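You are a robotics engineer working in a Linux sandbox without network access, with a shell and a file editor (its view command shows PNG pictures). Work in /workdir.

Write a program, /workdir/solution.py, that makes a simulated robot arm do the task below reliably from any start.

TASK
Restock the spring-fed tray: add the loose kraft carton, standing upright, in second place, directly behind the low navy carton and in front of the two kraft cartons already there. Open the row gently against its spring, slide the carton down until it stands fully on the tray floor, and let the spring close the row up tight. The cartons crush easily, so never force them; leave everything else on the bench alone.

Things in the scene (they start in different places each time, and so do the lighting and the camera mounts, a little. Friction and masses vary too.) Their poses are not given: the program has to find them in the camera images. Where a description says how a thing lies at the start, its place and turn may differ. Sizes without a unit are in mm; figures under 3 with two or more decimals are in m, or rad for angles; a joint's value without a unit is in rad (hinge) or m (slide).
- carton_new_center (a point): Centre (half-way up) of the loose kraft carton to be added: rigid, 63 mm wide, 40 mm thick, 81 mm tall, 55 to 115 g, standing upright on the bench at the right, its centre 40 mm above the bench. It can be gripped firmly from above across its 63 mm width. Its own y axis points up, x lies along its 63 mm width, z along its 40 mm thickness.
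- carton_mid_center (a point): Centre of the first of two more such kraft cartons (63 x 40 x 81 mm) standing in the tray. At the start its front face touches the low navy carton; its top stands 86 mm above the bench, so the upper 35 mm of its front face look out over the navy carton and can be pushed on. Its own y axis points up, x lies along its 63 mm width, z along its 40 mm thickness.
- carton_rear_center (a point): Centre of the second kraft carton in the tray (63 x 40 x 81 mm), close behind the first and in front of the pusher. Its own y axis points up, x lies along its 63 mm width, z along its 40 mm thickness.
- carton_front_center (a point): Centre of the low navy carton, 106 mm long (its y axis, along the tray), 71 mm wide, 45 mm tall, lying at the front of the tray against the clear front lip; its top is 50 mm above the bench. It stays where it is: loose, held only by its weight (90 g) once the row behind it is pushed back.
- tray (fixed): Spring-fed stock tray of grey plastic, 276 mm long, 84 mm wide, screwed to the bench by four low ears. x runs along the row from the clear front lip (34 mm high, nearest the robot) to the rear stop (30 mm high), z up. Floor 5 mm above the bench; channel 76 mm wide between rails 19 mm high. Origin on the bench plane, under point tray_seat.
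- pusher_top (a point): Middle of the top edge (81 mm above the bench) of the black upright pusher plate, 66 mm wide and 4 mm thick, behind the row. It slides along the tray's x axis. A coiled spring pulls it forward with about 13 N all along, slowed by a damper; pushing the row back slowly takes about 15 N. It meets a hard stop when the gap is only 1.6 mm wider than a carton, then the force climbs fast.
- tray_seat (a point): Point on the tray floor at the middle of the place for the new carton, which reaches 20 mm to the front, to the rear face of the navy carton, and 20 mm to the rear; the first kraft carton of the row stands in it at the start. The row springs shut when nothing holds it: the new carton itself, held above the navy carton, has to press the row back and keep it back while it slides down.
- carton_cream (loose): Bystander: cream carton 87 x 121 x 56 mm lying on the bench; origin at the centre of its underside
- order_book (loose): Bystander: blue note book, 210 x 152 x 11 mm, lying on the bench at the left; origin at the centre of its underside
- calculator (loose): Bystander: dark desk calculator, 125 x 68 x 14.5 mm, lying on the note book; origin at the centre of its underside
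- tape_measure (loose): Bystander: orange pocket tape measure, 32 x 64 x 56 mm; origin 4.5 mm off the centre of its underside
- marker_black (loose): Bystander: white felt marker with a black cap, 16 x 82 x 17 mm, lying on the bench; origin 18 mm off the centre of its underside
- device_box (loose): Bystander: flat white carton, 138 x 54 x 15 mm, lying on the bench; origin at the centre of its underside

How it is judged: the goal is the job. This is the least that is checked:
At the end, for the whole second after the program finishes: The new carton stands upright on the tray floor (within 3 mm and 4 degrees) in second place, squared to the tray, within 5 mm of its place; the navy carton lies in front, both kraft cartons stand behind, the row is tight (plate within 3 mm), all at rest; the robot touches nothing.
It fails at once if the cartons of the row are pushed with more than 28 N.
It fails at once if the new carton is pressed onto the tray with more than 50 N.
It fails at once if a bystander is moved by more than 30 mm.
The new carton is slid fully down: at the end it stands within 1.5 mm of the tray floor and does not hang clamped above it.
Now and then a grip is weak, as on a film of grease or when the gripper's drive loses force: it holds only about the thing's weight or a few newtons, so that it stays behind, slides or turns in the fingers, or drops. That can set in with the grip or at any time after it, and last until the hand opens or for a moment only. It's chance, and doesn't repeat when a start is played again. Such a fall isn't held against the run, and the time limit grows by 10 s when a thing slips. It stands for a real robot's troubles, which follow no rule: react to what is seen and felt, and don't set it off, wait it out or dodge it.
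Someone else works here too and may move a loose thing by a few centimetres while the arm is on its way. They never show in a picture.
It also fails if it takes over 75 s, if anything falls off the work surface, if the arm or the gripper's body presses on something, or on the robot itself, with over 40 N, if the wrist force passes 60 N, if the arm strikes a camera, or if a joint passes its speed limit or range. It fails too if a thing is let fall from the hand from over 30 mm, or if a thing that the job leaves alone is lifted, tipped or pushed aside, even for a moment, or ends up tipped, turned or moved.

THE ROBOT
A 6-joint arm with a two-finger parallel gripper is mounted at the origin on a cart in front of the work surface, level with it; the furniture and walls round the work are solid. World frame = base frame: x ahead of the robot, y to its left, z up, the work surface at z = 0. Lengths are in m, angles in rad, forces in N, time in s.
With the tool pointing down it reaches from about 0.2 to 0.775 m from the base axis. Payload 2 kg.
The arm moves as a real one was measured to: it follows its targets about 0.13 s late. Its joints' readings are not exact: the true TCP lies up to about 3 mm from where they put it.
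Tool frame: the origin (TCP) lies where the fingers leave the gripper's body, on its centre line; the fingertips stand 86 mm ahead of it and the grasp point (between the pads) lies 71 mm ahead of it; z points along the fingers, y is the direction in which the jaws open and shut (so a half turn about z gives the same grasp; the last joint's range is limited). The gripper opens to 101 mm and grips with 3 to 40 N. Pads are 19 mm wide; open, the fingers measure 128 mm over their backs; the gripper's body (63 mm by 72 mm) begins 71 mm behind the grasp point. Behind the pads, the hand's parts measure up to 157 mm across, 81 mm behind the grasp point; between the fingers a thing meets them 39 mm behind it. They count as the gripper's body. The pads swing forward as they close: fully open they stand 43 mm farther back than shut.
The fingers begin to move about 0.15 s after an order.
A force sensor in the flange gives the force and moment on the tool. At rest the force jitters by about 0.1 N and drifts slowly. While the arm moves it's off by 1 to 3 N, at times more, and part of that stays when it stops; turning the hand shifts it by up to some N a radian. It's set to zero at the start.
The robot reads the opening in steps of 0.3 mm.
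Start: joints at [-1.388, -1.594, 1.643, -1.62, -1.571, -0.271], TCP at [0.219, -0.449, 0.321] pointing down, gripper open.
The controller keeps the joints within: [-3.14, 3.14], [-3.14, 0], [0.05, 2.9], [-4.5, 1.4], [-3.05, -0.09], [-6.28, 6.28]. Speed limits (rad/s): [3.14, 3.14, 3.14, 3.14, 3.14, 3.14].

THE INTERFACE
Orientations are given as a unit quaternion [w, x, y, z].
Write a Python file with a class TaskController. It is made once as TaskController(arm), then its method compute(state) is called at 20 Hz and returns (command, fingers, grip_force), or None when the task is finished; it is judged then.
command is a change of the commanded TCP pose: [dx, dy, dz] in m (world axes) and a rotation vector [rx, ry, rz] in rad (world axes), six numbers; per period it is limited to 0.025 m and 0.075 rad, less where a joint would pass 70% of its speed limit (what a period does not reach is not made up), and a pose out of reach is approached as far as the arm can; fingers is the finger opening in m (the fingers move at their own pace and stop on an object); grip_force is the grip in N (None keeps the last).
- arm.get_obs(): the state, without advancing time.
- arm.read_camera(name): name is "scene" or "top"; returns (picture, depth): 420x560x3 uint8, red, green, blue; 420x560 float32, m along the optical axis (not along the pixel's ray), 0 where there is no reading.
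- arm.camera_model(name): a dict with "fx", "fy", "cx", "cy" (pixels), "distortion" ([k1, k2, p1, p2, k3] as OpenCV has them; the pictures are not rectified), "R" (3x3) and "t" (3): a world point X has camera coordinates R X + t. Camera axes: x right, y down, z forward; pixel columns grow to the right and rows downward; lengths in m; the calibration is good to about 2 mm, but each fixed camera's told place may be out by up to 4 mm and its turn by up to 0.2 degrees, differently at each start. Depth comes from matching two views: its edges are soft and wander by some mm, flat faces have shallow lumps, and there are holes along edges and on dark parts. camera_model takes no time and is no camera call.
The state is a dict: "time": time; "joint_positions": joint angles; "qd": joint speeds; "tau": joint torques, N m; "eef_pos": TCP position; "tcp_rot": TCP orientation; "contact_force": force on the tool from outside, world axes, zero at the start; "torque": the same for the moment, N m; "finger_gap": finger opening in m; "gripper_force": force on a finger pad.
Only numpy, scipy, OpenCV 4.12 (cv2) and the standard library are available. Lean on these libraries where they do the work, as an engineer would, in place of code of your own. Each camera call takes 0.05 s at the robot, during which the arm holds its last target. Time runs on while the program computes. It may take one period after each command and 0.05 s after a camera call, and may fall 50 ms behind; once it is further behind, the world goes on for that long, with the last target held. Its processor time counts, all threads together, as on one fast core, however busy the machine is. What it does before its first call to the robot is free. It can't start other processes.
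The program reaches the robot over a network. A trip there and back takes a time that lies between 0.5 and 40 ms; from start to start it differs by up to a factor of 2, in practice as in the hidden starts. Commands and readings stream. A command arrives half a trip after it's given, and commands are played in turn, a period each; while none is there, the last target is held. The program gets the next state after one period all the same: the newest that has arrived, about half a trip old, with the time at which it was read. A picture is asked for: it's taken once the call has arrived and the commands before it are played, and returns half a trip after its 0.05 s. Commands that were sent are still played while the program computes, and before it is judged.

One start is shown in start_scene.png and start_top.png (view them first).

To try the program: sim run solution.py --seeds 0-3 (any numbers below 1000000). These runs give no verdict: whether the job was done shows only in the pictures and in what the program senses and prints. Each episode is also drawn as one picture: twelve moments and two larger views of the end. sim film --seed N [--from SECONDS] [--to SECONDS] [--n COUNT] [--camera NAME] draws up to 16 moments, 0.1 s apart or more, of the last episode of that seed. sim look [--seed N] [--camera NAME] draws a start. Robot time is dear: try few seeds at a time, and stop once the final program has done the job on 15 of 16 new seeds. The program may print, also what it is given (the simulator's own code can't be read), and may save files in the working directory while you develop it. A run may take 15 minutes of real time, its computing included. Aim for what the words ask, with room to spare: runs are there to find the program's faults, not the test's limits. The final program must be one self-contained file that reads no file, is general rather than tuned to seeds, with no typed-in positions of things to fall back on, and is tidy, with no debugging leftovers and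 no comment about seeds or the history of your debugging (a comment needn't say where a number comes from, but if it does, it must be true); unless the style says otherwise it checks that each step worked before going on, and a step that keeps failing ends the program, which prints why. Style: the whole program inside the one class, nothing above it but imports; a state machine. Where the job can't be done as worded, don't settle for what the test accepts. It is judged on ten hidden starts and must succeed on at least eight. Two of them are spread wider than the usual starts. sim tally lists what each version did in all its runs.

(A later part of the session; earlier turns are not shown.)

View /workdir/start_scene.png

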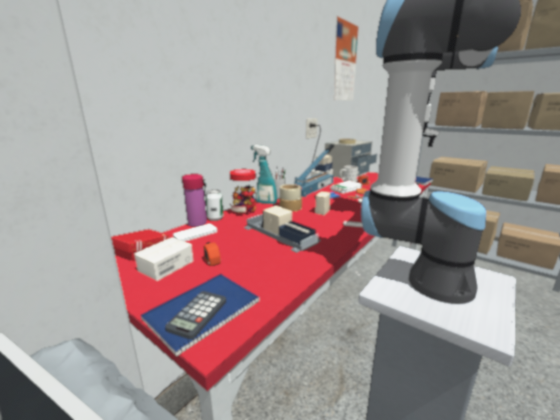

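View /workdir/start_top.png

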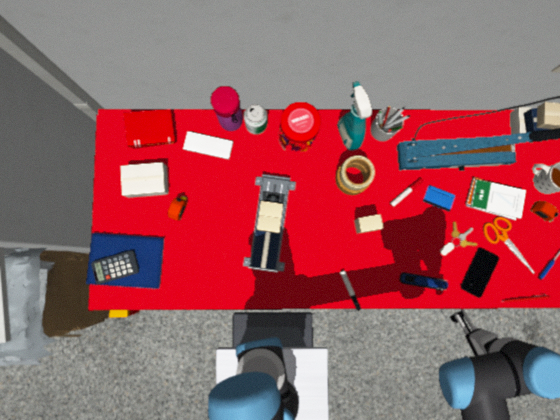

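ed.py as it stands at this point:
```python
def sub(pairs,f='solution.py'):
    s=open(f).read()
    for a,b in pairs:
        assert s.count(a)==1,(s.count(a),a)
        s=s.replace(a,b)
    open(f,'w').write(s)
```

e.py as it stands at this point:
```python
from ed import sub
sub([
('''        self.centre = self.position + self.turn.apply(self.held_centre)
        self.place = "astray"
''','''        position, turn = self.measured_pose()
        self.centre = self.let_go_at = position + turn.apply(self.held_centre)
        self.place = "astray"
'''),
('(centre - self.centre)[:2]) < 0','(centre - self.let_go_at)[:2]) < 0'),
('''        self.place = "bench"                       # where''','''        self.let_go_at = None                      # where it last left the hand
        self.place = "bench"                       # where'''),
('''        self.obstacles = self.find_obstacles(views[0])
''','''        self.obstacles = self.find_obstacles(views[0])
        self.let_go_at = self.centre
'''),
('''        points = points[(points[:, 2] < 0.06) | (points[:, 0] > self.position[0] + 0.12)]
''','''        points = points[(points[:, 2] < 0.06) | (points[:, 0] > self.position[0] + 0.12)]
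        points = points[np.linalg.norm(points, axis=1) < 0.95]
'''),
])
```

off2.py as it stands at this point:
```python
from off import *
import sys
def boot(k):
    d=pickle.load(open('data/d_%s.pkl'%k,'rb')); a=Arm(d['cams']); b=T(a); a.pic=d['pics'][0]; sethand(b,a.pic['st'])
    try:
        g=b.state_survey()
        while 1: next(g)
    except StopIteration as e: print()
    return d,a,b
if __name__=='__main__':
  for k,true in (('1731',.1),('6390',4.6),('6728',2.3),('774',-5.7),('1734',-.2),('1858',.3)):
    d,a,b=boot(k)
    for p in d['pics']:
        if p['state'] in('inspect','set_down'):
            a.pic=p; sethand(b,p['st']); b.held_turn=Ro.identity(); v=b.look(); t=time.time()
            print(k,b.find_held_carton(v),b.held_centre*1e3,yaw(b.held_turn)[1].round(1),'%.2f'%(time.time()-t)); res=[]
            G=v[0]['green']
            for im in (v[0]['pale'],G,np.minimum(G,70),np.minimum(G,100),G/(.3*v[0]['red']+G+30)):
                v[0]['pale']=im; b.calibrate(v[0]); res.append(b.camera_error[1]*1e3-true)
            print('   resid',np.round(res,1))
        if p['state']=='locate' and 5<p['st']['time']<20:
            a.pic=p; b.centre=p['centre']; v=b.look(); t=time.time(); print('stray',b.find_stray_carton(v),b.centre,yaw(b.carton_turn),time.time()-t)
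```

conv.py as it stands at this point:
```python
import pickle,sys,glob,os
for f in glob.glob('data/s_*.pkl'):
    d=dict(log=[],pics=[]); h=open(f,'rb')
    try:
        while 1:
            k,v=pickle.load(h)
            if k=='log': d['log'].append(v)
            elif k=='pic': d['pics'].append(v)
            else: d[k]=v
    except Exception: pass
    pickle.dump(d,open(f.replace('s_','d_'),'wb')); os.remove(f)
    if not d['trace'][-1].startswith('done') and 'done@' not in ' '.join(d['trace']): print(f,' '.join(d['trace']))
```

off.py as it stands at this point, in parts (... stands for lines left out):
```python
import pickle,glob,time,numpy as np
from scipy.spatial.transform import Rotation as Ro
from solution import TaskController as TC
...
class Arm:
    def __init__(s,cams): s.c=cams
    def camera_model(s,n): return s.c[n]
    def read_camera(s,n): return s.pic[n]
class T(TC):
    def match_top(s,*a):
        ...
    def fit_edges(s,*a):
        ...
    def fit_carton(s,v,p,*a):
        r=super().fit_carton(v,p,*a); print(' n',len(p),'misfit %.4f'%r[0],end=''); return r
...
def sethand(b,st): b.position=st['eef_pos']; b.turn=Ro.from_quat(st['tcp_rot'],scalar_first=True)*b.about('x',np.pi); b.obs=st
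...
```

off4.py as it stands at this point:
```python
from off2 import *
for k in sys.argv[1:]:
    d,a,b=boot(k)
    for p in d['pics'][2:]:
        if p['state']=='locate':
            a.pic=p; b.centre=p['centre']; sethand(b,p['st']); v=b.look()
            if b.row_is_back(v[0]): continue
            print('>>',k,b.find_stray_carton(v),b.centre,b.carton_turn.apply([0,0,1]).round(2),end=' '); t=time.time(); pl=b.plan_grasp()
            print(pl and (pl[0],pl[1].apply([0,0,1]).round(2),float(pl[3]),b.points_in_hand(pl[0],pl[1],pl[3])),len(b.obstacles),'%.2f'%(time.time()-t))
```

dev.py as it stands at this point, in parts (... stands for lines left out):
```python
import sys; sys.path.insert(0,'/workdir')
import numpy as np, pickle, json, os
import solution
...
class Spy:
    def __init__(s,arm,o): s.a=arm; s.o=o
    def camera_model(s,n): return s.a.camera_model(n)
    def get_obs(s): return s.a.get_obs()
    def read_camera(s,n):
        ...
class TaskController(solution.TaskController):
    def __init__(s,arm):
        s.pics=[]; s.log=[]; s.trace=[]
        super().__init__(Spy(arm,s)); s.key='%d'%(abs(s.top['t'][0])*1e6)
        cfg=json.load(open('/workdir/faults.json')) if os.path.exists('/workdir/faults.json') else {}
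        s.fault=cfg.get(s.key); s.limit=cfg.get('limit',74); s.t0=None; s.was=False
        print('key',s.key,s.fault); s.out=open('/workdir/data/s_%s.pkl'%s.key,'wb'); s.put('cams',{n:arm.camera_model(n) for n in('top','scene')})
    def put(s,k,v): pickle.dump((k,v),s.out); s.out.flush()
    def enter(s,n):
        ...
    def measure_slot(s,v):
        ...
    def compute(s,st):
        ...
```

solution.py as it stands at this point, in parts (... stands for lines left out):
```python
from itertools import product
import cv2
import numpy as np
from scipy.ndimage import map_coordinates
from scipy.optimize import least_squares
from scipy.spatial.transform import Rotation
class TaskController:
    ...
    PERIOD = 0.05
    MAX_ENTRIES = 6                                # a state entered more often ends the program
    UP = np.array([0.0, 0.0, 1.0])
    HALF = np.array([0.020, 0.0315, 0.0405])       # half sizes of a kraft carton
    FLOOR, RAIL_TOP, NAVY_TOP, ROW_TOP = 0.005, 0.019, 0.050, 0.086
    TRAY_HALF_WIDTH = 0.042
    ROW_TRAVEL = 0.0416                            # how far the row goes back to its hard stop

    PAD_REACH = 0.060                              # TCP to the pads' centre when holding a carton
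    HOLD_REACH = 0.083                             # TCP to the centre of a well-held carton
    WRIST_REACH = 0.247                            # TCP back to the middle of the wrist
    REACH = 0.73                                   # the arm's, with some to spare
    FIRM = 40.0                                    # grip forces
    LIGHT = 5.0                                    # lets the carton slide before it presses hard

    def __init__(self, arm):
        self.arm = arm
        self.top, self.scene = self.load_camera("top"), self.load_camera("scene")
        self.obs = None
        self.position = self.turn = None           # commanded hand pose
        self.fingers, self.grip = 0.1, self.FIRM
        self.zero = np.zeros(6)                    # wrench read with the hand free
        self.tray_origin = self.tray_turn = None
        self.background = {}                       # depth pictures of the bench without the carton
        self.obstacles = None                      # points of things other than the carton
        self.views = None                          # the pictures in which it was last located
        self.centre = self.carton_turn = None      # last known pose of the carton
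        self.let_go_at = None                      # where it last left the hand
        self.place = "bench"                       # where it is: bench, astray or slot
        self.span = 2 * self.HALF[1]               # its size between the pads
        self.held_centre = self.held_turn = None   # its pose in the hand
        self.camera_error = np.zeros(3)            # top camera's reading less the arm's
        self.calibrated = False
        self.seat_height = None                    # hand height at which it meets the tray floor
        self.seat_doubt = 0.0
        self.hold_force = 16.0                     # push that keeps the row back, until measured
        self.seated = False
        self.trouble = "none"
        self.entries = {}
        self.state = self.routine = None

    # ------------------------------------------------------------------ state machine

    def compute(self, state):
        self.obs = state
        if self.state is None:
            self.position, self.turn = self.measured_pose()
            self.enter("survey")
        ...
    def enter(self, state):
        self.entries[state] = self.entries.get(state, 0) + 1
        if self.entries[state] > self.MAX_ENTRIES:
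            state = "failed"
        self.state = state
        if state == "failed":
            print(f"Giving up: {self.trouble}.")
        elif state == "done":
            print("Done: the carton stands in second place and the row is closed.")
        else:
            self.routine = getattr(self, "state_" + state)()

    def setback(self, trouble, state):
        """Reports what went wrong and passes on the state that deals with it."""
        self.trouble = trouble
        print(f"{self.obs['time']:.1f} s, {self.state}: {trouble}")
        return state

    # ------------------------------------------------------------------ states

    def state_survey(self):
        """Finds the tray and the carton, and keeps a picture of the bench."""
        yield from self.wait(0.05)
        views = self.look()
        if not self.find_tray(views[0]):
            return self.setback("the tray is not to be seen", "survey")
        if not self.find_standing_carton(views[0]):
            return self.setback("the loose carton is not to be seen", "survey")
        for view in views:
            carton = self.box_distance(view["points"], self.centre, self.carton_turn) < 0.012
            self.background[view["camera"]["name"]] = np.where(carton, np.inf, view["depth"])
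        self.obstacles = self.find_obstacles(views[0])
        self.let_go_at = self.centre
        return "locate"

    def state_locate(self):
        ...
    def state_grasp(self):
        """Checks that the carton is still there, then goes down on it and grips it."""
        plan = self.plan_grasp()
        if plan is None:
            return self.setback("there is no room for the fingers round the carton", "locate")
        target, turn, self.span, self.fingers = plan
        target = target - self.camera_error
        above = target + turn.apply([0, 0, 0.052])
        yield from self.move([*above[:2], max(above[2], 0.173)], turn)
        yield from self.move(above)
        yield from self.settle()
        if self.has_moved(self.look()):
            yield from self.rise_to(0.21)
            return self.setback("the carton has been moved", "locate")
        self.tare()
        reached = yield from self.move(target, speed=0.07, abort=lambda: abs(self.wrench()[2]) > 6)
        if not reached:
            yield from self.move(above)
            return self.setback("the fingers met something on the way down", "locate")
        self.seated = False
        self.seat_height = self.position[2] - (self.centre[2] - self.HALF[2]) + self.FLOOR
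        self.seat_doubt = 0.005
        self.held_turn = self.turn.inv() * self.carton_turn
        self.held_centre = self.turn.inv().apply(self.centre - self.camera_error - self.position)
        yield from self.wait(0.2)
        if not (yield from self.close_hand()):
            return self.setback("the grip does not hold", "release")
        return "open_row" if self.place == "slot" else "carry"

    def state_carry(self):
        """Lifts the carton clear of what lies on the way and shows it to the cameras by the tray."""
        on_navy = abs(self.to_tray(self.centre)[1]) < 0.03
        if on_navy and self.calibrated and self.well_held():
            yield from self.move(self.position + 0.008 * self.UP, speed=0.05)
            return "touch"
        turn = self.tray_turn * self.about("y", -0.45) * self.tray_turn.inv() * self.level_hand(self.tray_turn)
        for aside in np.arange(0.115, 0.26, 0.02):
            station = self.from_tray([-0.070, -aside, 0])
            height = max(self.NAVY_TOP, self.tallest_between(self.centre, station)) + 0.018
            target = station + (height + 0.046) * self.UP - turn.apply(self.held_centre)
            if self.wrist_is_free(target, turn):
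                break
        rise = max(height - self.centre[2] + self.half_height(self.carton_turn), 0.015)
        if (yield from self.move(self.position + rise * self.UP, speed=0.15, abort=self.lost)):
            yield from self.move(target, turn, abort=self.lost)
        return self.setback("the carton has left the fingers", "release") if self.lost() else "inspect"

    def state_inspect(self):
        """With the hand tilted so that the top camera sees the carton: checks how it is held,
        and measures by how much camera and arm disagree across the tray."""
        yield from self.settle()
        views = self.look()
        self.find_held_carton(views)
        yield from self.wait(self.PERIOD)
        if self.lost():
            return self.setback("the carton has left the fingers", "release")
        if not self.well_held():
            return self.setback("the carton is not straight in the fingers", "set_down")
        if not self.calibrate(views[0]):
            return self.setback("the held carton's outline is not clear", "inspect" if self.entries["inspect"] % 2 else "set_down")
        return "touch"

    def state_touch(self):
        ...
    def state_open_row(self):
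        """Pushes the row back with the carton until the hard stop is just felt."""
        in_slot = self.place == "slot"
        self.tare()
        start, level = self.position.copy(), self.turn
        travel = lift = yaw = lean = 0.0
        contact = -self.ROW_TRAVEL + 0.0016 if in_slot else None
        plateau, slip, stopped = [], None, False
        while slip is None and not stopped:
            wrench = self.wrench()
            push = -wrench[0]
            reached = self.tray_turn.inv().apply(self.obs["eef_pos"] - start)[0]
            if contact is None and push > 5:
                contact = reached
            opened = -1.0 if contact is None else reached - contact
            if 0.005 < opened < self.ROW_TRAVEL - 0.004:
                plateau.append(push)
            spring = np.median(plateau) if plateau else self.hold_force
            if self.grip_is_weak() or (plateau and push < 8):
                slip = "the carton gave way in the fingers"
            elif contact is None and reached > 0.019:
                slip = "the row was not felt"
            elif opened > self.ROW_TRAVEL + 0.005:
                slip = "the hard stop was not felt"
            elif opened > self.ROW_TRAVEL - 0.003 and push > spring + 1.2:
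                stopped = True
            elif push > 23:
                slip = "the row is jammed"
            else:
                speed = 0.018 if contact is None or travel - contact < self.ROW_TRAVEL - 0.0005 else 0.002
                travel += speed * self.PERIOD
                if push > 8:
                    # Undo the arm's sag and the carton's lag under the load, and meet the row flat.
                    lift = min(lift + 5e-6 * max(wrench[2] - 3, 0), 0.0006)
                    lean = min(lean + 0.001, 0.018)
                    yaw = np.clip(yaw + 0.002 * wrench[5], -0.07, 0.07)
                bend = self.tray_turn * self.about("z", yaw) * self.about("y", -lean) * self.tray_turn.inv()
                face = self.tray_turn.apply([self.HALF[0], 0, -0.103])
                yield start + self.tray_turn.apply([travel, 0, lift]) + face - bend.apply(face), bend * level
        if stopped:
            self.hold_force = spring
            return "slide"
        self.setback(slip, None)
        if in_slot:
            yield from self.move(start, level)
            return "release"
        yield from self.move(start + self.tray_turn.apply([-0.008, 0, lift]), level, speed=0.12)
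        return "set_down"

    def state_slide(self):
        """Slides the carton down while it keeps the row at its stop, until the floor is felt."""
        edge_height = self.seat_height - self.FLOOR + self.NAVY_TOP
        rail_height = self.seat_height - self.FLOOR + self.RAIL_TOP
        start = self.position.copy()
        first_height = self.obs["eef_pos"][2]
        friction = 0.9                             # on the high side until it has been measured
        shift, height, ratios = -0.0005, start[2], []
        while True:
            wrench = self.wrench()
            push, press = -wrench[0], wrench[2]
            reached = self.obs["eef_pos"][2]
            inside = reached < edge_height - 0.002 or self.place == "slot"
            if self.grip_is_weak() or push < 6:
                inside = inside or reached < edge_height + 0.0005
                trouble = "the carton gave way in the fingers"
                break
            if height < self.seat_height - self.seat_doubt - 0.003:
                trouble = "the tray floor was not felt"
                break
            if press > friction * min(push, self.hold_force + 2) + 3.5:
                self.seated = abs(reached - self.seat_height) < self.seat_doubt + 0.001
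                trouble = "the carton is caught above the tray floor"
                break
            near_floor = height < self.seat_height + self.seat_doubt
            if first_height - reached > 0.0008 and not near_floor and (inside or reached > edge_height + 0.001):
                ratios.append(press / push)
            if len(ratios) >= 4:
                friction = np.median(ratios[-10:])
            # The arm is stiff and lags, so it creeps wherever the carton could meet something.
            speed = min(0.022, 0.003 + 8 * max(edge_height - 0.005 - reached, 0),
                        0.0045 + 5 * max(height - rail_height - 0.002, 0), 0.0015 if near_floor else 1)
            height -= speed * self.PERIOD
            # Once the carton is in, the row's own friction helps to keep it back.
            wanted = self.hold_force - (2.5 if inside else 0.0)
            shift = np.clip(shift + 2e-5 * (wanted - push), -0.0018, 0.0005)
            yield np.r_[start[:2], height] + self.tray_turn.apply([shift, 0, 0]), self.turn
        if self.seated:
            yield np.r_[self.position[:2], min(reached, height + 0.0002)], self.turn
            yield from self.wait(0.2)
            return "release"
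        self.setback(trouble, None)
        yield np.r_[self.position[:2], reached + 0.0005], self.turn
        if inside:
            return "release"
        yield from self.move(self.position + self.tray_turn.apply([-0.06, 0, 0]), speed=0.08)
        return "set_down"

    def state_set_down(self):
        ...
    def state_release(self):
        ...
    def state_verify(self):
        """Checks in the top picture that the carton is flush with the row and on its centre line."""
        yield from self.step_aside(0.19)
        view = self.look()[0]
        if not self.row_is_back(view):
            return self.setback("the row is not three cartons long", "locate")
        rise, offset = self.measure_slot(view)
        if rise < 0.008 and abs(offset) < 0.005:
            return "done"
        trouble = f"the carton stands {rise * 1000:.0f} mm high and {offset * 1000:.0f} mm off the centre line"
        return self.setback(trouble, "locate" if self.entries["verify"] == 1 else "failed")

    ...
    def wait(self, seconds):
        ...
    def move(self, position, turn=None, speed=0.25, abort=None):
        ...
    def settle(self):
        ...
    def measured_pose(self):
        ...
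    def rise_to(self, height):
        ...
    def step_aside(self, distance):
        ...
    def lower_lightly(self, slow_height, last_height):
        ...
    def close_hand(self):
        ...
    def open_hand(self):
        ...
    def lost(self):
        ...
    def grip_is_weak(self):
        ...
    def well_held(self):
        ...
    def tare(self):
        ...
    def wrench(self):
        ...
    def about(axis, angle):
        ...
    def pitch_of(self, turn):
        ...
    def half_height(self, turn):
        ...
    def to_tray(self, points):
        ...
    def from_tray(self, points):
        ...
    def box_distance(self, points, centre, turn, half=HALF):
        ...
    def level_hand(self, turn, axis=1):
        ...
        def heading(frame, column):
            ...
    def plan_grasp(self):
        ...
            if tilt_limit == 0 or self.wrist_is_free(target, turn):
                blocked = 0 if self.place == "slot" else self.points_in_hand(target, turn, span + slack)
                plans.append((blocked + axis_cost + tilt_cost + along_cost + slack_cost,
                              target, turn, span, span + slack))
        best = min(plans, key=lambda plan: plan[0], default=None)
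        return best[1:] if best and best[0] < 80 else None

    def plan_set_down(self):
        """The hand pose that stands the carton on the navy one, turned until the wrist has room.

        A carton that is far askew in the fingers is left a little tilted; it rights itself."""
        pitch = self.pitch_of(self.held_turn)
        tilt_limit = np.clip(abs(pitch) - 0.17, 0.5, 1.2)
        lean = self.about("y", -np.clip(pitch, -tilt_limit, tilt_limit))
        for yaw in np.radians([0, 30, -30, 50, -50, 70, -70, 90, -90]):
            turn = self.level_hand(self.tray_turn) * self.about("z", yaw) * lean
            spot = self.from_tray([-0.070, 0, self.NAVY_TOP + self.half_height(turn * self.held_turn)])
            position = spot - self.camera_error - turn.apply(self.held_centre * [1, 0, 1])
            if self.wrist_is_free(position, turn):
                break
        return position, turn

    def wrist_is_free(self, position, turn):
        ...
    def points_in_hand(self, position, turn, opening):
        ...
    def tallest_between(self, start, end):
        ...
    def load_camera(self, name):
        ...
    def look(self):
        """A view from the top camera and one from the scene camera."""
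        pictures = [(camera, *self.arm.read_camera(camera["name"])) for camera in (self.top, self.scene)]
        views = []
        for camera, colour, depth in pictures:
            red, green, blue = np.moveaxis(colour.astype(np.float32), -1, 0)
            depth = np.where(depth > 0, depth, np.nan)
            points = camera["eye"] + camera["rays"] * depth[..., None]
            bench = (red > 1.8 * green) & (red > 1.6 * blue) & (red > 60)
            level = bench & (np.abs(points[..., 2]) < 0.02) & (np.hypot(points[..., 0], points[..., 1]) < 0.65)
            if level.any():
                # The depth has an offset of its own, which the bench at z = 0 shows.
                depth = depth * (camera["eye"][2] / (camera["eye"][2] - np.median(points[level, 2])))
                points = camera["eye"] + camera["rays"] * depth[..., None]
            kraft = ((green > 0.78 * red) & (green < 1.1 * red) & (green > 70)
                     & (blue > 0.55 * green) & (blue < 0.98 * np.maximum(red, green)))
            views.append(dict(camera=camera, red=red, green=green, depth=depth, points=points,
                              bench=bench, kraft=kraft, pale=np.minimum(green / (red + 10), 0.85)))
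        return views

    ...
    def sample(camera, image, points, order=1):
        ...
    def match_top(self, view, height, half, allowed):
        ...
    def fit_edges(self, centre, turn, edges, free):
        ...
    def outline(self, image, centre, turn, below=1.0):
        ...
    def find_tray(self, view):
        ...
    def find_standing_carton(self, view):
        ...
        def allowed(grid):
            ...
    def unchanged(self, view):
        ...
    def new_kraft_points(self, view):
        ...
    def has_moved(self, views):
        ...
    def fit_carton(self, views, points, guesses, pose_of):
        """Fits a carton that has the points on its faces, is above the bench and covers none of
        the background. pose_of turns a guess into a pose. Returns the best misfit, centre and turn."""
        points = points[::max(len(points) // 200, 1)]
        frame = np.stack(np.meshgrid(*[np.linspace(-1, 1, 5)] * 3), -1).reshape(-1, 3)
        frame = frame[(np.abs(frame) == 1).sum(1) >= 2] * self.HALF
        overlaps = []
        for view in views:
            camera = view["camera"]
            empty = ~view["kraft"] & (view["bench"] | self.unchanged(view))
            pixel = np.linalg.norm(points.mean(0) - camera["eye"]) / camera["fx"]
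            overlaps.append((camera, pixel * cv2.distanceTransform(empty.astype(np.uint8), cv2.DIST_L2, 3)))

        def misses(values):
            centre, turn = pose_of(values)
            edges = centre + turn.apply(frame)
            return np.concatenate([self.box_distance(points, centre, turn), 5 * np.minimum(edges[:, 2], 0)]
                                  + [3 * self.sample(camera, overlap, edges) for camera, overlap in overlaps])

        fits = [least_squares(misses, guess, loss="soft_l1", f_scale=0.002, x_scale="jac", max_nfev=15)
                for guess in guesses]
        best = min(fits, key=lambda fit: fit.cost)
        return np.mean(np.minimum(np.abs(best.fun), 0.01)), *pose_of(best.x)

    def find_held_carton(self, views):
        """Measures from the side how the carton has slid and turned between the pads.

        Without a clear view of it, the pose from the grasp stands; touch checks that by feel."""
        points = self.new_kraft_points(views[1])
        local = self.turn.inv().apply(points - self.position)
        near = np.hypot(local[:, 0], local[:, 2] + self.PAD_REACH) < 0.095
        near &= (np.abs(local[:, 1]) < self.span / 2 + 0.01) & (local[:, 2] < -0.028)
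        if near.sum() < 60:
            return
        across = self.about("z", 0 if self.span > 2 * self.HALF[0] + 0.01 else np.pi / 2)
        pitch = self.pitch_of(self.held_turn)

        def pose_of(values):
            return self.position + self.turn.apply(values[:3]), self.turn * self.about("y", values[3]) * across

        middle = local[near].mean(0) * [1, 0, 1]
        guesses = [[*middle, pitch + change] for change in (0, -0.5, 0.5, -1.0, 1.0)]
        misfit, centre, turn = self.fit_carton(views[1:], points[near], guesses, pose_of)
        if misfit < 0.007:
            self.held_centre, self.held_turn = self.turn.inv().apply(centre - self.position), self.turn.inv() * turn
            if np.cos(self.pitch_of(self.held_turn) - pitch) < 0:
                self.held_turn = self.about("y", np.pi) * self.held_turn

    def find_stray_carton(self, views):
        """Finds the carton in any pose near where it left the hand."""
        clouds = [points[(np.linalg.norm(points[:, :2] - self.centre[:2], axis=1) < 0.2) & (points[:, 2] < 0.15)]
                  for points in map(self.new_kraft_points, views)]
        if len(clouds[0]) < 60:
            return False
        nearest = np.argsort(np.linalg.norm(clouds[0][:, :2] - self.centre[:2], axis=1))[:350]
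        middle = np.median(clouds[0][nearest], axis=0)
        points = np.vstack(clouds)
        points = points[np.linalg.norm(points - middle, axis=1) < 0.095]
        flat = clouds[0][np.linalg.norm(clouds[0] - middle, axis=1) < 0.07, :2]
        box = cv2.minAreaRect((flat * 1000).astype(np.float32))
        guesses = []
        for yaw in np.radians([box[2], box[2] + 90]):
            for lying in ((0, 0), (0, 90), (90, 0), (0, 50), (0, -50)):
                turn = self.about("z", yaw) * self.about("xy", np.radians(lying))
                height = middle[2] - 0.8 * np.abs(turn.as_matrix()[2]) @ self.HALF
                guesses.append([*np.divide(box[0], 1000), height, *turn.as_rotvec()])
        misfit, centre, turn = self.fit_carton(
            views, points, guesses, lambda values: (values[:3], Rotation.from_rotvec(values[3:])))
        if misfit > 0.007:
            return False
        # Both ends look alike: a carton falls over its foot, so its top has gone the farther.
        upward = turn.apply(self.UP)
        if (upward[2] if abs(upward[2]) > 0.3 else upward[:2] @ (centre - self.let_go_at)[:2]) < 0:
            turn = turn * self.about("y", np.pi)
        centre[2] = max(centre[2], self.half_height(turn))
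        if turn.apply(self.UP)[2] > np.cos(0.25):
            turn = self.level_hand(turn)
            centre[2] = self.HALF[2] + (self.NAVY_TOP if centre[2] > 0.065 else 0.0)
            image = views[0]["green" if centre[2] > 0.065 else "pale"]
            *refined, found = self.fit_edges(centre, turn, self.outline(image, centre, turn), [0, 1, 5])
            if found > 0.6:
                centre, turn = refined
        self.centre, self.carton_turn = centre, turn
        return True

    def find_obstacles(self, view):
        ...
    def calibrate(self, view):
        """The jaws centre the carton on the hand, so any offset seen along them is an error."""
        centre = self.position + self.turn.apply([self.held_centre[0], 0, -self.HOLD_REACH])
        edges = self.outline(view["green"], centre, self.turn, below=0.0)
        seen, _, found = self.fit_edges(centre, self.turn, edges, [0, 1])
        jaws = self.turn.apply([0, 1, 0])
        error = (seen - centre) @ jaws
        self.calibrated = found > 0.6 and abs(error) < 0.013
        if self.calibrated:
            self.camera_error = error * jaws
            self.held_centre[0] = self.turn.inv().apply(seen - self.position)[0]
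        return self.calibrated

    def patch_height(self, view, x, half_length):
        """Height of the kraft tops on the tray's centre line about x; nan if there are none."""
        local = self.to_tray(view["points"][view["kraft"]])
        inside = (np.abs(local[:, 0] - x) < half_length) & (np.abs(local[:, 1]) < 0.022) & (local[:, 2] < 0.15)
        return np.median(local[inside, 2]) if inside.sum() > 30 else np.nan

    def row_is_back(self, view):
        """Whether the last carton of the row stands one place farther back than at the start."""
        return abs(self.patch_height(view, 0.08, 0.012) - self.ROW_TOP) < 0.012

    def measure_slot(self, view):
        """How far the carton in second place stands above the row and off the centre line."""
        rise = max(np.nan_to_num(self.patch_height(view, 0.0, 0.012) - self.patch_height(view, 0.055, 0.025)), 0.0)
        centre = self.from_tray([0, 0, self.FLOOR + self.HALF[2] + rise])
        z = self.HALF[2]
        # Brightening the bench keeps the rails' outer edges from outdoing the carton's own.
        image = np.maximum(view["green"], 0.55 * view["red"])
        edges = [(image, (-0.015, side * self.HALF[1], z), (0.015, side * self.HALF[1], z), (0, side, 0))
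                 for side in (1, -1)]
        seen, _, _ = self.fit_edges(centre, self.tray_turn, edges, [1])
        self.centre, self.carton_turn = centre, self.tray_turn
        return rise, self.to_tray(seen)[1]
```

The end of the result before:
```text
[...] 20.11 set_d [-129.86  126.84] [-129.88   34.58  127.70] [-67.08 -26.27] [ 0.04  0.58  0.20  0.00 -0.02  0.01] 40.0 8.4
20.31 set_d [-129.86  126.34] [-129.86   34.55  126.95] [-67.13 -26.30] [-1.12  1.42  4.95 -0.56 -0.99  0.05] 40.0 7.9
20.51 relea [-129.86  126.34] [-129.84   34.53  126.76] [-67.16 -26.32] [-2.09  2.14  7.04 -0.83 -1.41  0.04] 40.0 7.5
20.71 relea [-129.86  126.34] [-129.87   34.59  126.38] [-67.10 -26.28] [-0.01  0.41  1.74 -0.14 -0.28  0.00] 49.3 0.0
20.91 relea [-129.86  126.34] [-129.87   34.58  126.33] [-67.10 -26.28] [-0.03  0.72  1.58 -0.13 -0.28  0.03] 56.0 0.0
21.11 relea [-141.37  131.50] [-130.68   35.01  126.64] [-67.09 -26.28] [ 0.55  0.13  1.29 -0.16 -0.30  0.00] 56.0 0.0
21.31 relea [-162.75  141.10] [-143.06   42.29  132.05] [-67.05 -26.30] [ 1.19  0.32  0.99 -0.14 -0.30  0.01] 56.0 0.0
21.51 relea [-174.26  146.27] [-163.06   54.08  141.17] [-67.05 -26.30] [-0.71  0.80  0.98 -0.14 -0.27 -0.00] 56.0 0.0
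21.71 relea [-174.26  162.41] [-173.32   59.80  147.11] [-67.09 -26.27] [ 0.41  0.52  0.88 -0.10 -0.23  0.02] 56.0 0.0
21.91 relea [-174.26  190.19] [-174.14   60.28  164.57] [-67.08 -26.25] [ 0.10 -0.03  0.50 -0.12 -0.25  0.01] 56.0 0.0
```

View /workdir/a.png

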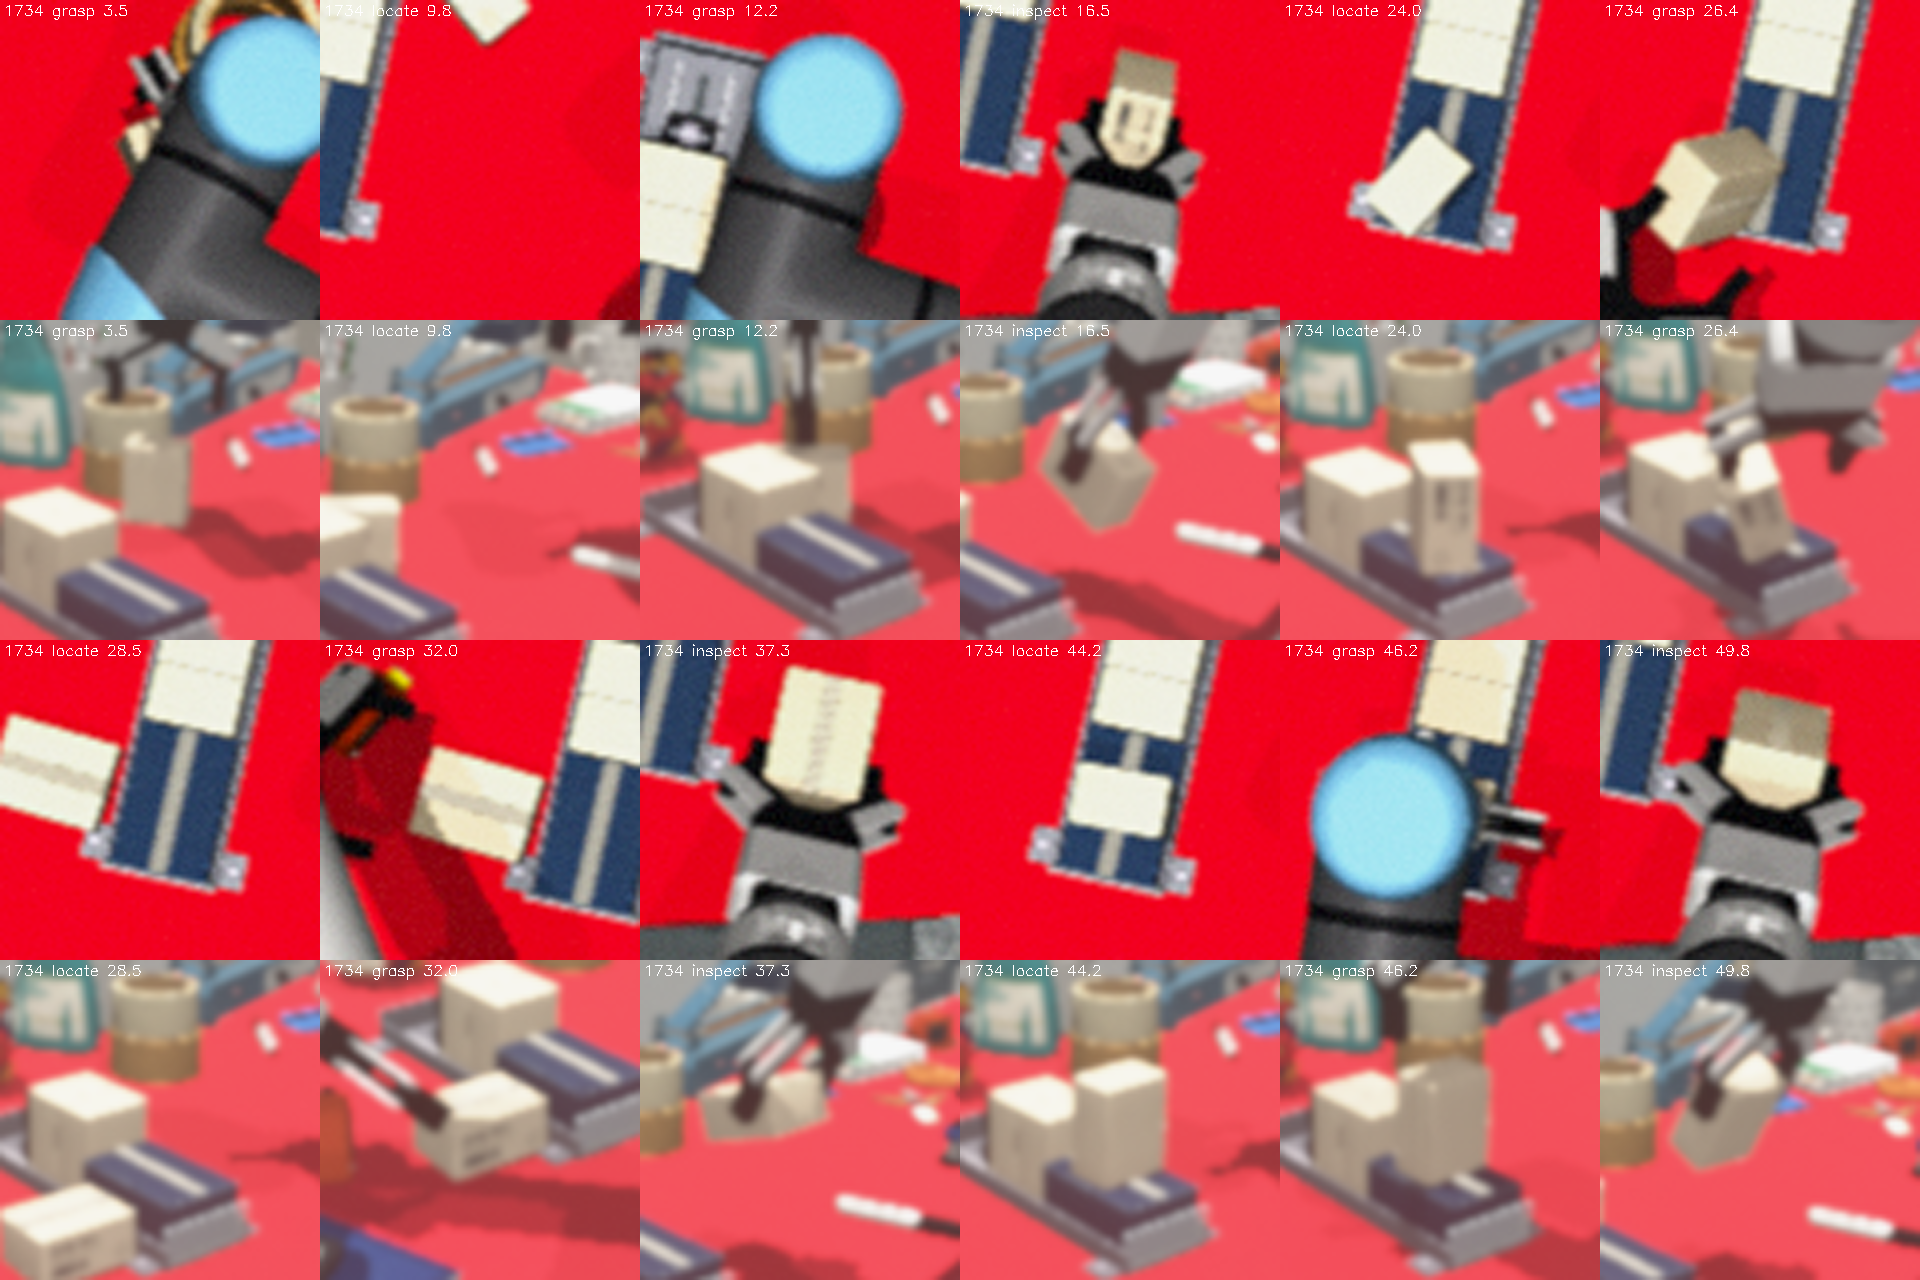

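```bash
cd /workdir; cp data/d_1734.pkl data/d_1734b.pkl; cat > e.py <<'E'
from ed import sub
s=open('solution.py').read()
def block(start,end,new):
    global s
    a=s.index(start); b=s.index(end,a); s=s[:a]+new+s[b:]
block('        guesses = []\n        for yaw in np.radians([box[2]','        # Both ends look alike','''        spot, yaws = np.divide(box[0], 1000), np.radians([box[2], box[2] + 90])
        support = self.NAVY_TOP if abs(self.to_tray(middle)[1]) < 0.04 else 0.0
        fits = []
        for lying in self.about("xy", np.radians([(0, 0), (0, 90), (90, 0)])):
            def resting(values):
                return np.r_[values[:2], support + self.half_height(lying)], self.about("z", values[2]) * lying

            fits.append(self.fit_carton(views, points, [[*spot, yaw] for yaw in yaws], resting))
        flat_fit = min(fits, key=lambda fit: fit[0])
        guesses = [[*flat_fit[1], *(flat_fit[2] * tip).as_rotvec()]
                   for tip in self.about("xy", [(0, 0), (0.6, 0), (-0.6, 0), (0, 0.6), (0, -0.6)])]
        leaning_fit = self.fit_carton(views, points, guesses,
                                      lambda values: (values[:3], Rotation.from_rotvec(values[3:])))
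        leans = np.abs(leaning_fit[2].as_matrix()[2]).max() < np.cos(0.2) and leaning_fit[0] < 0.75 * flat_fit[0]
        misfit, centre, turn = leaning_fit if leans else flat_fit
        if misfit > self.WORST_FIT:
            return False
''')
block('        centre[2] = max(centre[2], self.half_height(turn))','            *refined','''        if turn.apply(self.UP)[2] > 0.999:
            image = views[0]["green" if support else "pale"]
''')
open('solution.py','w').write(s)
sub([('''        return np.mean(np.minimum(np.abs(best.fun), 0.01)), *pose_of(best.x)''','''        return best.cost / (0.002 * len(points)), *pose_of(best.x)'''),
('misfit < 0.007','misfit < self.WORST_FIT'),
('''    FIRM = 40.0 ''','''    WORST_FIT = 0.012                              # a carton fit with a larger misfit is no fit
    FIRM = 40.0 '''),
])
E
python3 e.py; sed -i "s/print(' n',len(p),'misfit %.4f'%r\[0\]/print(' %.1f'%(r[0]*1e3)/" off.py
sed -i "s/b.centre=p\['centre'\];/b.centre=b.let_go_at=p['centre']; t=time.time();/; s/end=' '); t=time.time();/end=' ');/" off4.py
python3 off4.py 1731 6728 774 1734b 1858 29786  | grep '>>'
cat > off5.py <<'E'
from off2 import *
for k in sys.argv[1:]:
    d,a,b=boot(k)
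    for p in d['pics'][2:]:
        if p['state'] in('inspect','set_down'):
            a.pic=p; sethand(b,p['st']); b.held_centre,b.held_turn=p['held']; b.span=p.get('span',.063); b.find_held_carton(b.look()); print('>>',k,p['state'],b.held_centre*1e3,np.degrees(b.pitch_of(b.held_turn)).round(1))
E
python3 off5.py 1731 6390 6728 774 1734b 1858 29786 24530 | grep '>>'
```

```text
 2.8 19.2 7.4 2.7 found 0.99>> 1731 True [0.4642 0.0338 0.0905] [0. 0. 1.] (array([0.4642, 0.0338, 0.1735]), array([0., 0., 1.]), 0.087, 0) 35393 0.38
 3.6 18.6 6.9 3.2 found 0.82>> 6728 True [0.4208 0.122  0.0905] [0. 0. 1.] (array([0.4208, 0.122 , 0.1735]), array([0., 0., 1.]), 0.087, 0) 34801 0.34
 6.4 2.8 6.7 2.8>> 774 True [ 0.5249 -0.1937  0.02  ] [0.55 0.84 0.  ] (array([ 0.5377, -0.174 ,  0.0845]), array([0.19, 0.29, 0.94]), 0.087, 0) 35351 0.35
 2.0 23.2 9.5 1.9 found 0.85>> 774 True [ 0.368  -0.1174  0.0905] [0. 0. 1.] (array([ 0.368 , -0.1174,  0.1735]), array([0., 0., 1.]), 0.087, 0) 35351 0.36
 7.1 17.5 4.4 4.2>> 1734b True [ 0.5428 -0.0572  0.0315] [0.78 0.62 0.  ] (array([ 0.5428, -0.0572,  0.099 ]), array([0., 0., 1.]), 0.064, 0) 36427 0.35
 3.1 20.5 5.4 2.6 found 0.86>> 1734b True [0.4104 0.0757 0.0905] [0. 0. 1.] (array([0.4104, 0.0757, 0.1735]), array([0., 0., 1.]), 0.087, 0) 36427 0.39
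 6.2 3.8 7.2 3.2>> 1734b True [0.4484 0.1454 0.02  ] [0.31 0.95 0.  ] (array([0.4673, 0.2032, 0.0753]), array([0.18, 0.54, 0.83]), 0.087, 0) 36427 0.37
 3.3 19.7 6.3 3.1 found 1.00>> 1734b True [0.4293 0.0612 0.0905] [0. 0. 1.] (array([0.4293, 0.0612, 0.1735]), array([0., 0., 1.]), 0.087, 0) 36427 0.39
 2.9 35.0 13.1 2.7 found 1.00>> 1858 True [ 0.4398 -0.4045  0.0405] [0. 0. 1.] (array([ 0.4398, -0.4045,  0.1235]), array([0., 0., 1.]), 0.087, 7) 35621 0.37
 10.1 4.5 8.4 4.5>> 1858 True [0.3663 0.0565 0.02  ] [-1.    0.01  0.  ] (array([0.3427, 0.0567, 0.0845]), array([-0.34,  0.  ,  0.94]), 0.087, 0) 35621 0.31
 2.5 16.6 6.5 2.4 found 0.66>> 1858 True [0.4375 0.1712 0.0905] [0. 0. 1.] (array([0.4375, 0.1712, 0.1735]), array([0., 0., 1.]), 0.087, 0) 35621 0.39
 4.7 27.5 8.6 4.6 found 1.00>> 29786 True [ 0.4454 -0.0928  0.0405] [0. 0. 1.] (array([ 0.4454, -0.0928,  0.1235]), array([0., 0., 1.]), 0.087, 0) 34395 0.38
 1.6>> 1731 inspect [ -4.0548  -4.0224 -81.119 ] -3.0
 1.7>> 6390 inspect [  6.1422   4.3955 -82.4059] 0.0
 1.3>> 6728 inspect [ -7.7451   7.1677 -81.786 ] -3.1
 1.7>> 6728 set_down [ -9.0078   6.2577 -81.0117] 0.5
 2.6>> 774 inspect [-14.1759  -3.29   -67.4493] 70.3
 1.4>> 774 set_down [-14.5935  -4.0222 -68.4874] 75.9
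 2.2>> 774 inspect [  5.5712  -2.0452 -79.9267] -1.7
 1.8>> 1734b inspect [  2.4768  -3.1453 -73.0977] 91.2
 1.8>> 1734b set_down [  3.3712  -3.978  -72.8327] 88.2
 2.3>> 1734b inspect [ 19.5723  -3.1208 -77.7691] -37.5
 2.3>> 1734b set_down [ 17.7178  -1.9225 -79.6873] -39.1
 1.7>> 1734b inspect [  9.0319  -4.6692 -83.8552] -1.1
 9.7>> 1858 inspect [  -6.8325    4.7913 -116.8213] 43.2
>> 1858 set_down [  -6.9984    4.9409 -116.692 ] 43.3
 2.0>> 1858 inspect [ 26.7415  -0.9672 -64.8831] -92.7
 2.4>> 1858 set_down [ 25.6421  -1.358  -63.4627] -98.7
 1.6>> 1858 inspect [  0.8902  -3.0023 -82.4096] -2.3
 1.7>> 29786 inspect [  4.6547  -3.2606 -82.4818] -2.9
 1.9>> 29786 inspect [  5.787   -1.8402 -79.9522] 2.2
 1.9>> 24530 inspect [ -2.6724   3.297  -80.4149] -1.6
```

```bash
cd /workdir; cat > e.py <<'E'
from ed import sub
s=open('solution.py').read()
def block(start,end,new):
    global s
    a=s.index(start); b=s.index(end,a); s=s[:a]+new+s[b:]
block('''        turn = self.tray_turn * self.about("y", -0.45)''','''        rise = max(height''','''        target, turn, height = self.plan_showing()
''')
block('    def plan_set_down','    def plan_set_down','''    def plan_showing(self):
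        """The tilted hand pose in which the cameras see the held carton against plain bench,
        and the height to which the carton's foot has to rise on the way there."""
        turn = self.tray_turn * self.about("y", -0.45) * self.tray_turn.inv() * self.level_hand(self.tray_turn)
        patch = np.dstack(np.meshgrid(np.linspace(-0.01, 0.055, 14), np.linspace(-0.047, 0.047, 20), [0.09]))
        plans = []
        for aside in np.arange(0.115, 0.26, 0.02):
            spot = np.array([-0.070, -aside, 0])
            height = max(self.NAVY_TOP, self.tallest_between(self.centre, self.from_tray(spot))) + 0.018
            target = self.from_tray(spot) + (height + 0.046) * self.UP - turn.apply(self.held_centre)
            clutter = 1 - self.sample(self.top, self.bare_bench, self.from_tray(spot + patch.reshape(-1, 3))).mean()
            plans.append((aside + 2 * clutter + 3 * (not self.wrist_is_free(target, turn)), target, turn, height))
        return min(plans, key=lambda plan: plan[0])[1:]

''')
block('    def setback','    # ---------','''    def report(self, trouble):
        self.trouble = trouble
        print(f"{self.obs['time']:.1f} s, {self.state}: {trouble}")

    def setback(self, trouble, state):
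        """Reports what went wrong and passes on the state that deals with it."""
        self.report(trouble)
        return state

''')
open('solution.py','w').write(s)
sub([
('self.setback(slip, None)','self.report(slip)'),
('self.setback(trouble, None)','self.report(trouble)'),
('WORST_FIT = 0.012','WORST_FIT = 0.008'),
('''        yield from self.move([*above[:2], max(above[2], 0.173)], turn)
''','''        carton_top = max(self.centre[2] + self.half_height(self.carton_turn), self.ROW_TOP)
        yield from self.move([*above[:2], max(above[2], carton_top + 0.090)], turn)
'''),
('''        self.obstacles = None                      # points''','''        self.bare_bench = None                     # 1 where the top camera sees the bench itself
        self.obstacles = None                      # points'''),
('''        self.let_go_at = self.centre
''','''        self.bare_bench = views[0]["bench"].astype(np.float32)
        self.let_go_at = self.centre
'''),
('''            return self.setback("the held carton's outline is not clear", "inspect" if self.entries["inspect"] % 2 else "set_down")
''','''            self.report("the held carton's outline is not clear")
            if self.entries["inspect"] % 3 == 0:
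                return "set_down"
            yield from self.move(self.position + self.tray_turn.apply([0, -0.035, 0]), abort=self.lost)
            return "inspect"
'''),
('found > 0.6 and abs(error)','found > 0.75 and abs(error)'),
('(blue < 0.98 * np.maximum(red, green)))','((blue < 0.98 * np.maximum(red, green)) | (blue > 245)))'),
('''        if state == "failed":
            print(f"Giving up: {self.trouble}.")
        elif state == "done":
            print("Done: the carton stands in second place and the row is closed.")
        else:
''','''        if state == "failed":
            print(f"Giving up: {self.trouble}.")
        elif state != "done":
'''),
('''        if rise < 0.008 and abs(offset) < 0.005:
            return "done"
''','''        if rise < 0.008 and abs(offset) < 0.005:
            print(f"Done: the carton is in second place, {abs(offset) * 1000:.1f} mm off the tray's centre line.")
            return "done"
'''),
('''    def row_is_back''','''    def row_is_back'''),
])
sub([('''    def measure_slot''','''    def calibrate(s,v):
        s.f=[]; r=super().calibrate(v); s.trace.append('[cal found %.2f y %.0f]'%(s.f[-1],s.to_tray(s.position)[1]*1e3)); return r
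    def fit_edges(s,*a):
        r=super().fit_edges(*a); s.f=[r[2]]; return r
    def state_verify(s):
        r=yield from super().state_verify()
        if r=='done' and s.probe:
            s.fingers=0.0; zs=[]
            for x in (0,.08):
                p=s.from_tray([x,0,.2])-s.camera_error
                yield from s.move(p,s.level_hand(s.tray_turn)); p[2]=.178; yield from s.move(p); yield from s.settle(); s.tare()
                while s.wrench()[2]<2 and s.position[2]>.16: yield s.position-[0,0,.0001],s.turn
                zs.append(s.obs['eef_pos'][2]); p[2]=.2; yield from s.move(p)
            print('PROBE tops',np.round(np.array(zs)*1e3,2).tolist())
        return r
    def measure_slot'''),("s.limit=cfg","s.probe=cfg.get('probe'); s.limit=cfg")],'dev.py')
E
python3 e.py; python3 off5.py 774 | tail -1; awk 'length>120' solution.py; echo '{"probe":1}' > faults.json; sim run dev.py --seeds 100-103; echo '{}' > faults.json; sim run dev.py --seeds 104-107; python3 conv.py
```

```text
 2.2>> 774 inspect [  5.5712  -2.0452 -79.9267] -1.7
seed 100: ran (41.64 s, 0.28 s of it while the program computed)
  peaks (forces smoothed over 0.04 s; joint_speed as a share of its limit): {'wrist_N': 23.0, 'joint_speed': 0.23}
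  printed:
    key 39791 None
    Done: the carton is in second place, 0.0 mm off the tray's centre line.
    PROBE tops [170.36, 170.18]
    survey@0.0 locate@0.0 grasp@2.0 [bench [ 520.3 -315.    40.5] [-51.2   0.    0. ]] carry@5.3 inspect@8.0 [cal found 1.00 y -115] touch@8.4 [held [ -4.   -5.2 -86.3] [ 0.  -6.1  0. ] err [-1.8 -6.5 -0. ]] open_row@12.4 [seat 128.7] slide@17.1 release@25.5 [z 129.0 hold 16.2 seated True] verify@26.9 [slot rise 2.0 off -0.0] done@40.3
    open_row max push 17.3 press 10.1; slide max push 19.5 press 16.2; 
seed 101: ran (42.05 s, 0.46 s of it while the program computed)
  peaks (forces smoothed over 0.04 s; joint_speed as a share of its limit): {'wrist_N': 23.17, 'joint_speed': 0.21}
  printed:
    key 31203 None
    Done: the carton is in second place, 0.5 mm off the tray's centre line.
    PROBE tops [170.34, 170.15]
    survey@0.0 locate@0.1 grasp@2.1 [bench [ 479.  -429.    40.5] [-17.7   0.    0. ]] carry@5.4 inspect@8.2 [cal found 0.98 y -115] touch@8.7 [held [  0.9   3.7 -81.8] [ 0.  -0.5  0. ] err [ 0.1 -1.4 -0. ]] open_row@12.5 [seat 128.9] slide@17.6 release@26.0 [z 129.2 hold 16.9 seated True] verify@27.4 [slot rise 0.4 off 0.5] done@40.7
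    open_row max push 17.6 press 11.1; slide max push 20.0 press 17.1; 
seed 102: ran (41.68 s, 0.28 s of it while the program computed)
  peaks (forces smoothed over 0.04 s; joint_speed as a share of its limit): {'wrist_N': 27.21, 'joint_speed': 0.27}; upsets: ['carton_new was moved 26 mm at 1.2 s']
  printed:
    key 26005 None
    Done: the carton is in second place, 0.1 mm off the tray's centre line.
    PROBE tops [170.53, 170.32]
    survey@0.0 locate@0.0 grasp@2.2 [bench [ 482.7 -428.4   40.5] [8.2 0.  0. ]] carry@5.5 inspect@8.6 [cal found 1.00 y -115] touch@9.0 [held [  1.7   1.4 -83.9] [ 0.  -1.4  0. ] err [ 0.3  2.2 -0. ]] open_row@12.8 [seat 129.0] slide@17.6 release@25.8 [z 129.2 hold 15.6 seated True] verify@27.2 [slot rise 0.0 off 0.1] done@40.4
    open_row max push 16.4 press 7.8; slide max push 19.0 press 19.9; 
seed 103: ran (49.28 s, 0.59 s of it while the program computed)
  peaks (forces smoothed over 0.04 s; joint_speed as a share of its limit): {'wrist_N': 25.51, 'joint_speed': 0.24}; upsets: ['carton_new was moved 18 mm at 1.3 s']
  printed:
    key 15496 None
    5.9 s, carry: the carton has left the fingers
    Done: the carton is in second place, 0.7 mm off the tray's centre line.
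    PROBE tops [170.47, 170.25]
    survey@0.1 locate@0.1 grasp@2.2 [bench [ 511.7 -423.4   40.5] [-48.8   0.    0. ]] carry@5.3 release@5.9 [z 164.6 hold 16.0 seated False] locate@7.0 grasp@8.3 [astray [ 514.4 -420.2   40.5] [129.8   0.    0. ]] carry@12.2 inspect@15.9 [cal found 1.00 y -115] touch@16.3 [held [  8.2  -0.  -78.3] [ 0.  -2.1 -0. ] err [-1.5  6.7 -0. ]] open_row@20.1 [seat 129.1] slide@25.0 release@33.3 [z 129.3 hold 16.2 seated True] verify@34.7 [slot rise 2.4 off -0.7] done@48.0
    open_row max push 16.9 press 8.4; slide max push 19.5 press 18.1; 
seed 100 drawn, picture: /workdir/pics/film_44_100.png
seed 101 drawn, picture: /workdir/pics/film_44_101.png
seed 102 drawn, picture: /workdir/pics/film_44_102.png
seed 103 drawn, picture: /workdir/pics/film_44_103.png
4 run
seed 104: ran (29.21 s, 0.33 s of it while the program computed)
  peaks (forces smoothed over 0.04 s; joint_speed as a share of its limit): {'wrist_N': 26.61, 'joint_speed': 0.21}
  printed:
    key 5616 None
    Done: the carton is in second place, 0.0 mm off the tray's centre line.
    survey@0.0 locate@0.0 grasp@1.8 [bench [ 455.5 -386.4   40.5] [-38.1   0.    0. ]] carry@5.1 inspect@7.9 [cal found 1.00 y -115] touch@8.3 [held [ -0.1   2.6 -80.8] [-0.  -2.6  0. ] err [-0.3 -1.5 -0. ]] open_row@12.2 [seat 128.8] slide@16.9 release@25.1 [z 129.0 hold 15.6 seated True] verify@26.5 [slot rise 0.0 off -0.0] done@27.7
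    open_row max push 16.7 press 8.8; slide max push 19.1 press 19.6; 
seed 105: ran (29.83 s, 0.37 s of it while the program computed)
  peaks (forces smoothed over 0.04 s; joint_speed as a share of its limit): {'wrist_N': 24.15, 'joint_speed': 0.23}; upsets: ['carton_new was moved 29 mm at 1.3 s']
  printed:
    key 27043 None
    Done: the carton is in second place, 0.2 mm off the tray's centre line.
    survey@0.0 locate@0.1 grasp@2.0 [bench [ 514.  -375.9   40.5] [-39.9   0.    0. ]] carry@5.3 inspect@8.3 [cal found 1.00 y -115] touch@8.7 [held [  5.8  -7.6 -82. ] [ 0.  -1.4  0. ] err [ 0.   6.3 -0. ]] open_row@12.5 [seat 128.9] slide@17.4 release@25.7 [z 129.1 hold 16.3 seated True] verify@27.1 [slot rise 0.6 off -0.2] done@28.4
    open_row max push 17.4 press 8.3; slide max push 20.0 press 17.9; 
seed 106: ran (28.92 s, 0.32 s of it while the program computed)
  peaks (forces smoothed over 0.04 s; joint_speed as a share of its limit): {'wrist_N': 24.72, 'joint_speed': 0.31}
  printed:
    key 43664 None
    Done: the carton is in second place, 0.4 mm off the tray's centre line.
    survey@0.0 locate@0.0 grasp@2.0 [bench [ 462.2 -224.1   40.5] [-66.2   0.    0. ]] carry@5.2 inspect@7.5 [cal found 1.00 y -115] touch@7.9 [held [ -3.7  -4.8 -84.2] [ 0.  -3.2 -0. ] err [-0.1 -3.3 -0. ]] open_row@11.8 [seat 128.6] slide@16.5 release@24.9 [z 128.8 hold 16.2 seated True] verify@26.2 [slot rise 1.5 off -0.4] done@27.5
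    open_row max push 16.9 press 8.5; slide max push 19.0 press 17.8; 
seed 107: ran (36.1 s, 0.76 s of it while the program computed)
  peaks (forces smoothed over 0.04 s; joint_speed as a share of its limit): {'wrist_N': 10.89, 'joint_speed': 0.47}
  printed:
    key 4930 None
    8.9 s, inspect: the held carton's outline is not clear
    9.8 s, inspect: the held carton's outline is not clear
    10.7 s, inspect: the held carton's outline is not clear
    22.4 s, inspect: the held carton's outline is not clear
    23.3 s, inspect: the held carton's outline is not clear
    24.2 s, inspect: the held carton's outline is not clear
    Giving up: the held carton's outline is not clear.
    survey@0.0 locate@0.0 grasp@1.9 [bench [ 457.1 -404.6   40.5] [66.7  0.   0. ]] carry@5.1 inspect@8.5 [cal found 0.72 y -115] inspect@9.3 [cal found 0.39 y -150] inspect@10.2 [cal found 0.42 y -185] set_down@10.7 [held [ -0.2  -1.7 -80.5] [-0.  -6.8 -0. ] err [0. 0. 0.]] release@14.7 [z 174.2 hold 16.0 seated False] locate@15.8 grasp@17.1 [astray [463.6 -57.3  90.5] [-171.7    0.     0. ]] carry@20.8 inspect@21.9 [cal found 0.70 y -115] inspect@22.9 [cal found 0.53 y -150] inspect@23.7 [cal found 0.39 y -185] set_down@24.2 [held [  1.    1.3 -80.8] [ 0.  -2.7  0. ] err [0. 0. 0.]] release@27.6 [z 176.5 hold 16.0 seated False] locate@28.6 grasp@29.9 [astray [464.6 -56.6  90.5] [9. 0. 0.]] carry@33.6 inspect@34.8
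seed 104 drawn, picture: /workdir/pics/film_48_104.png
seed 105 drawn, picture: /workdir/pics/film_48_105.png
seed 106 drawn, picture: /workdir/pics/film_48_106.png
seed 107 drawn, picture: /workdir/pics/film_48_107.png
4 run
data/s_4930.pkl survey@0.0 locate@0.0 grasp@1.9 [bench [ 457.1 -404.6   40.5] [66.7  0.   0. ]] carry@5.1 inspect@8.5 [cal found 0.72 y -115] inspect@9.3 [cal found 0.39 y -150] inspect@10.2 [cal found 0.42 y -185] set_down@10.7 [held [ -0.2  -1.7 -80.5] [-0.  -6.8 -0. ] err [0. 0. 0.]] release@14.7 [z 174.2 hold 16.0 seated False] locate@15.8 grasp@17.1 [astray [463.6 -57.3  90.5] [-171.7    0.     0. ]] carry@20.8 inspect@21.9 [cal found 0.70 y -115] inspect@22.9 [cal found 0.53 y -150] inspect@23.7 [cal found 0.39 y -185] set_down@24.2 [held [  1.    1.3 -80.8] [ 0.  -2.7  0. ] err [0. 0. 0.]] release@27.6 [z 176.5 hold 16.0 seated False] locate@28.6 grasp@29.9 [astray [464.6 -56.6  90.5] [9. 0. 0.]] carry@33.6 inspect@34.8
```

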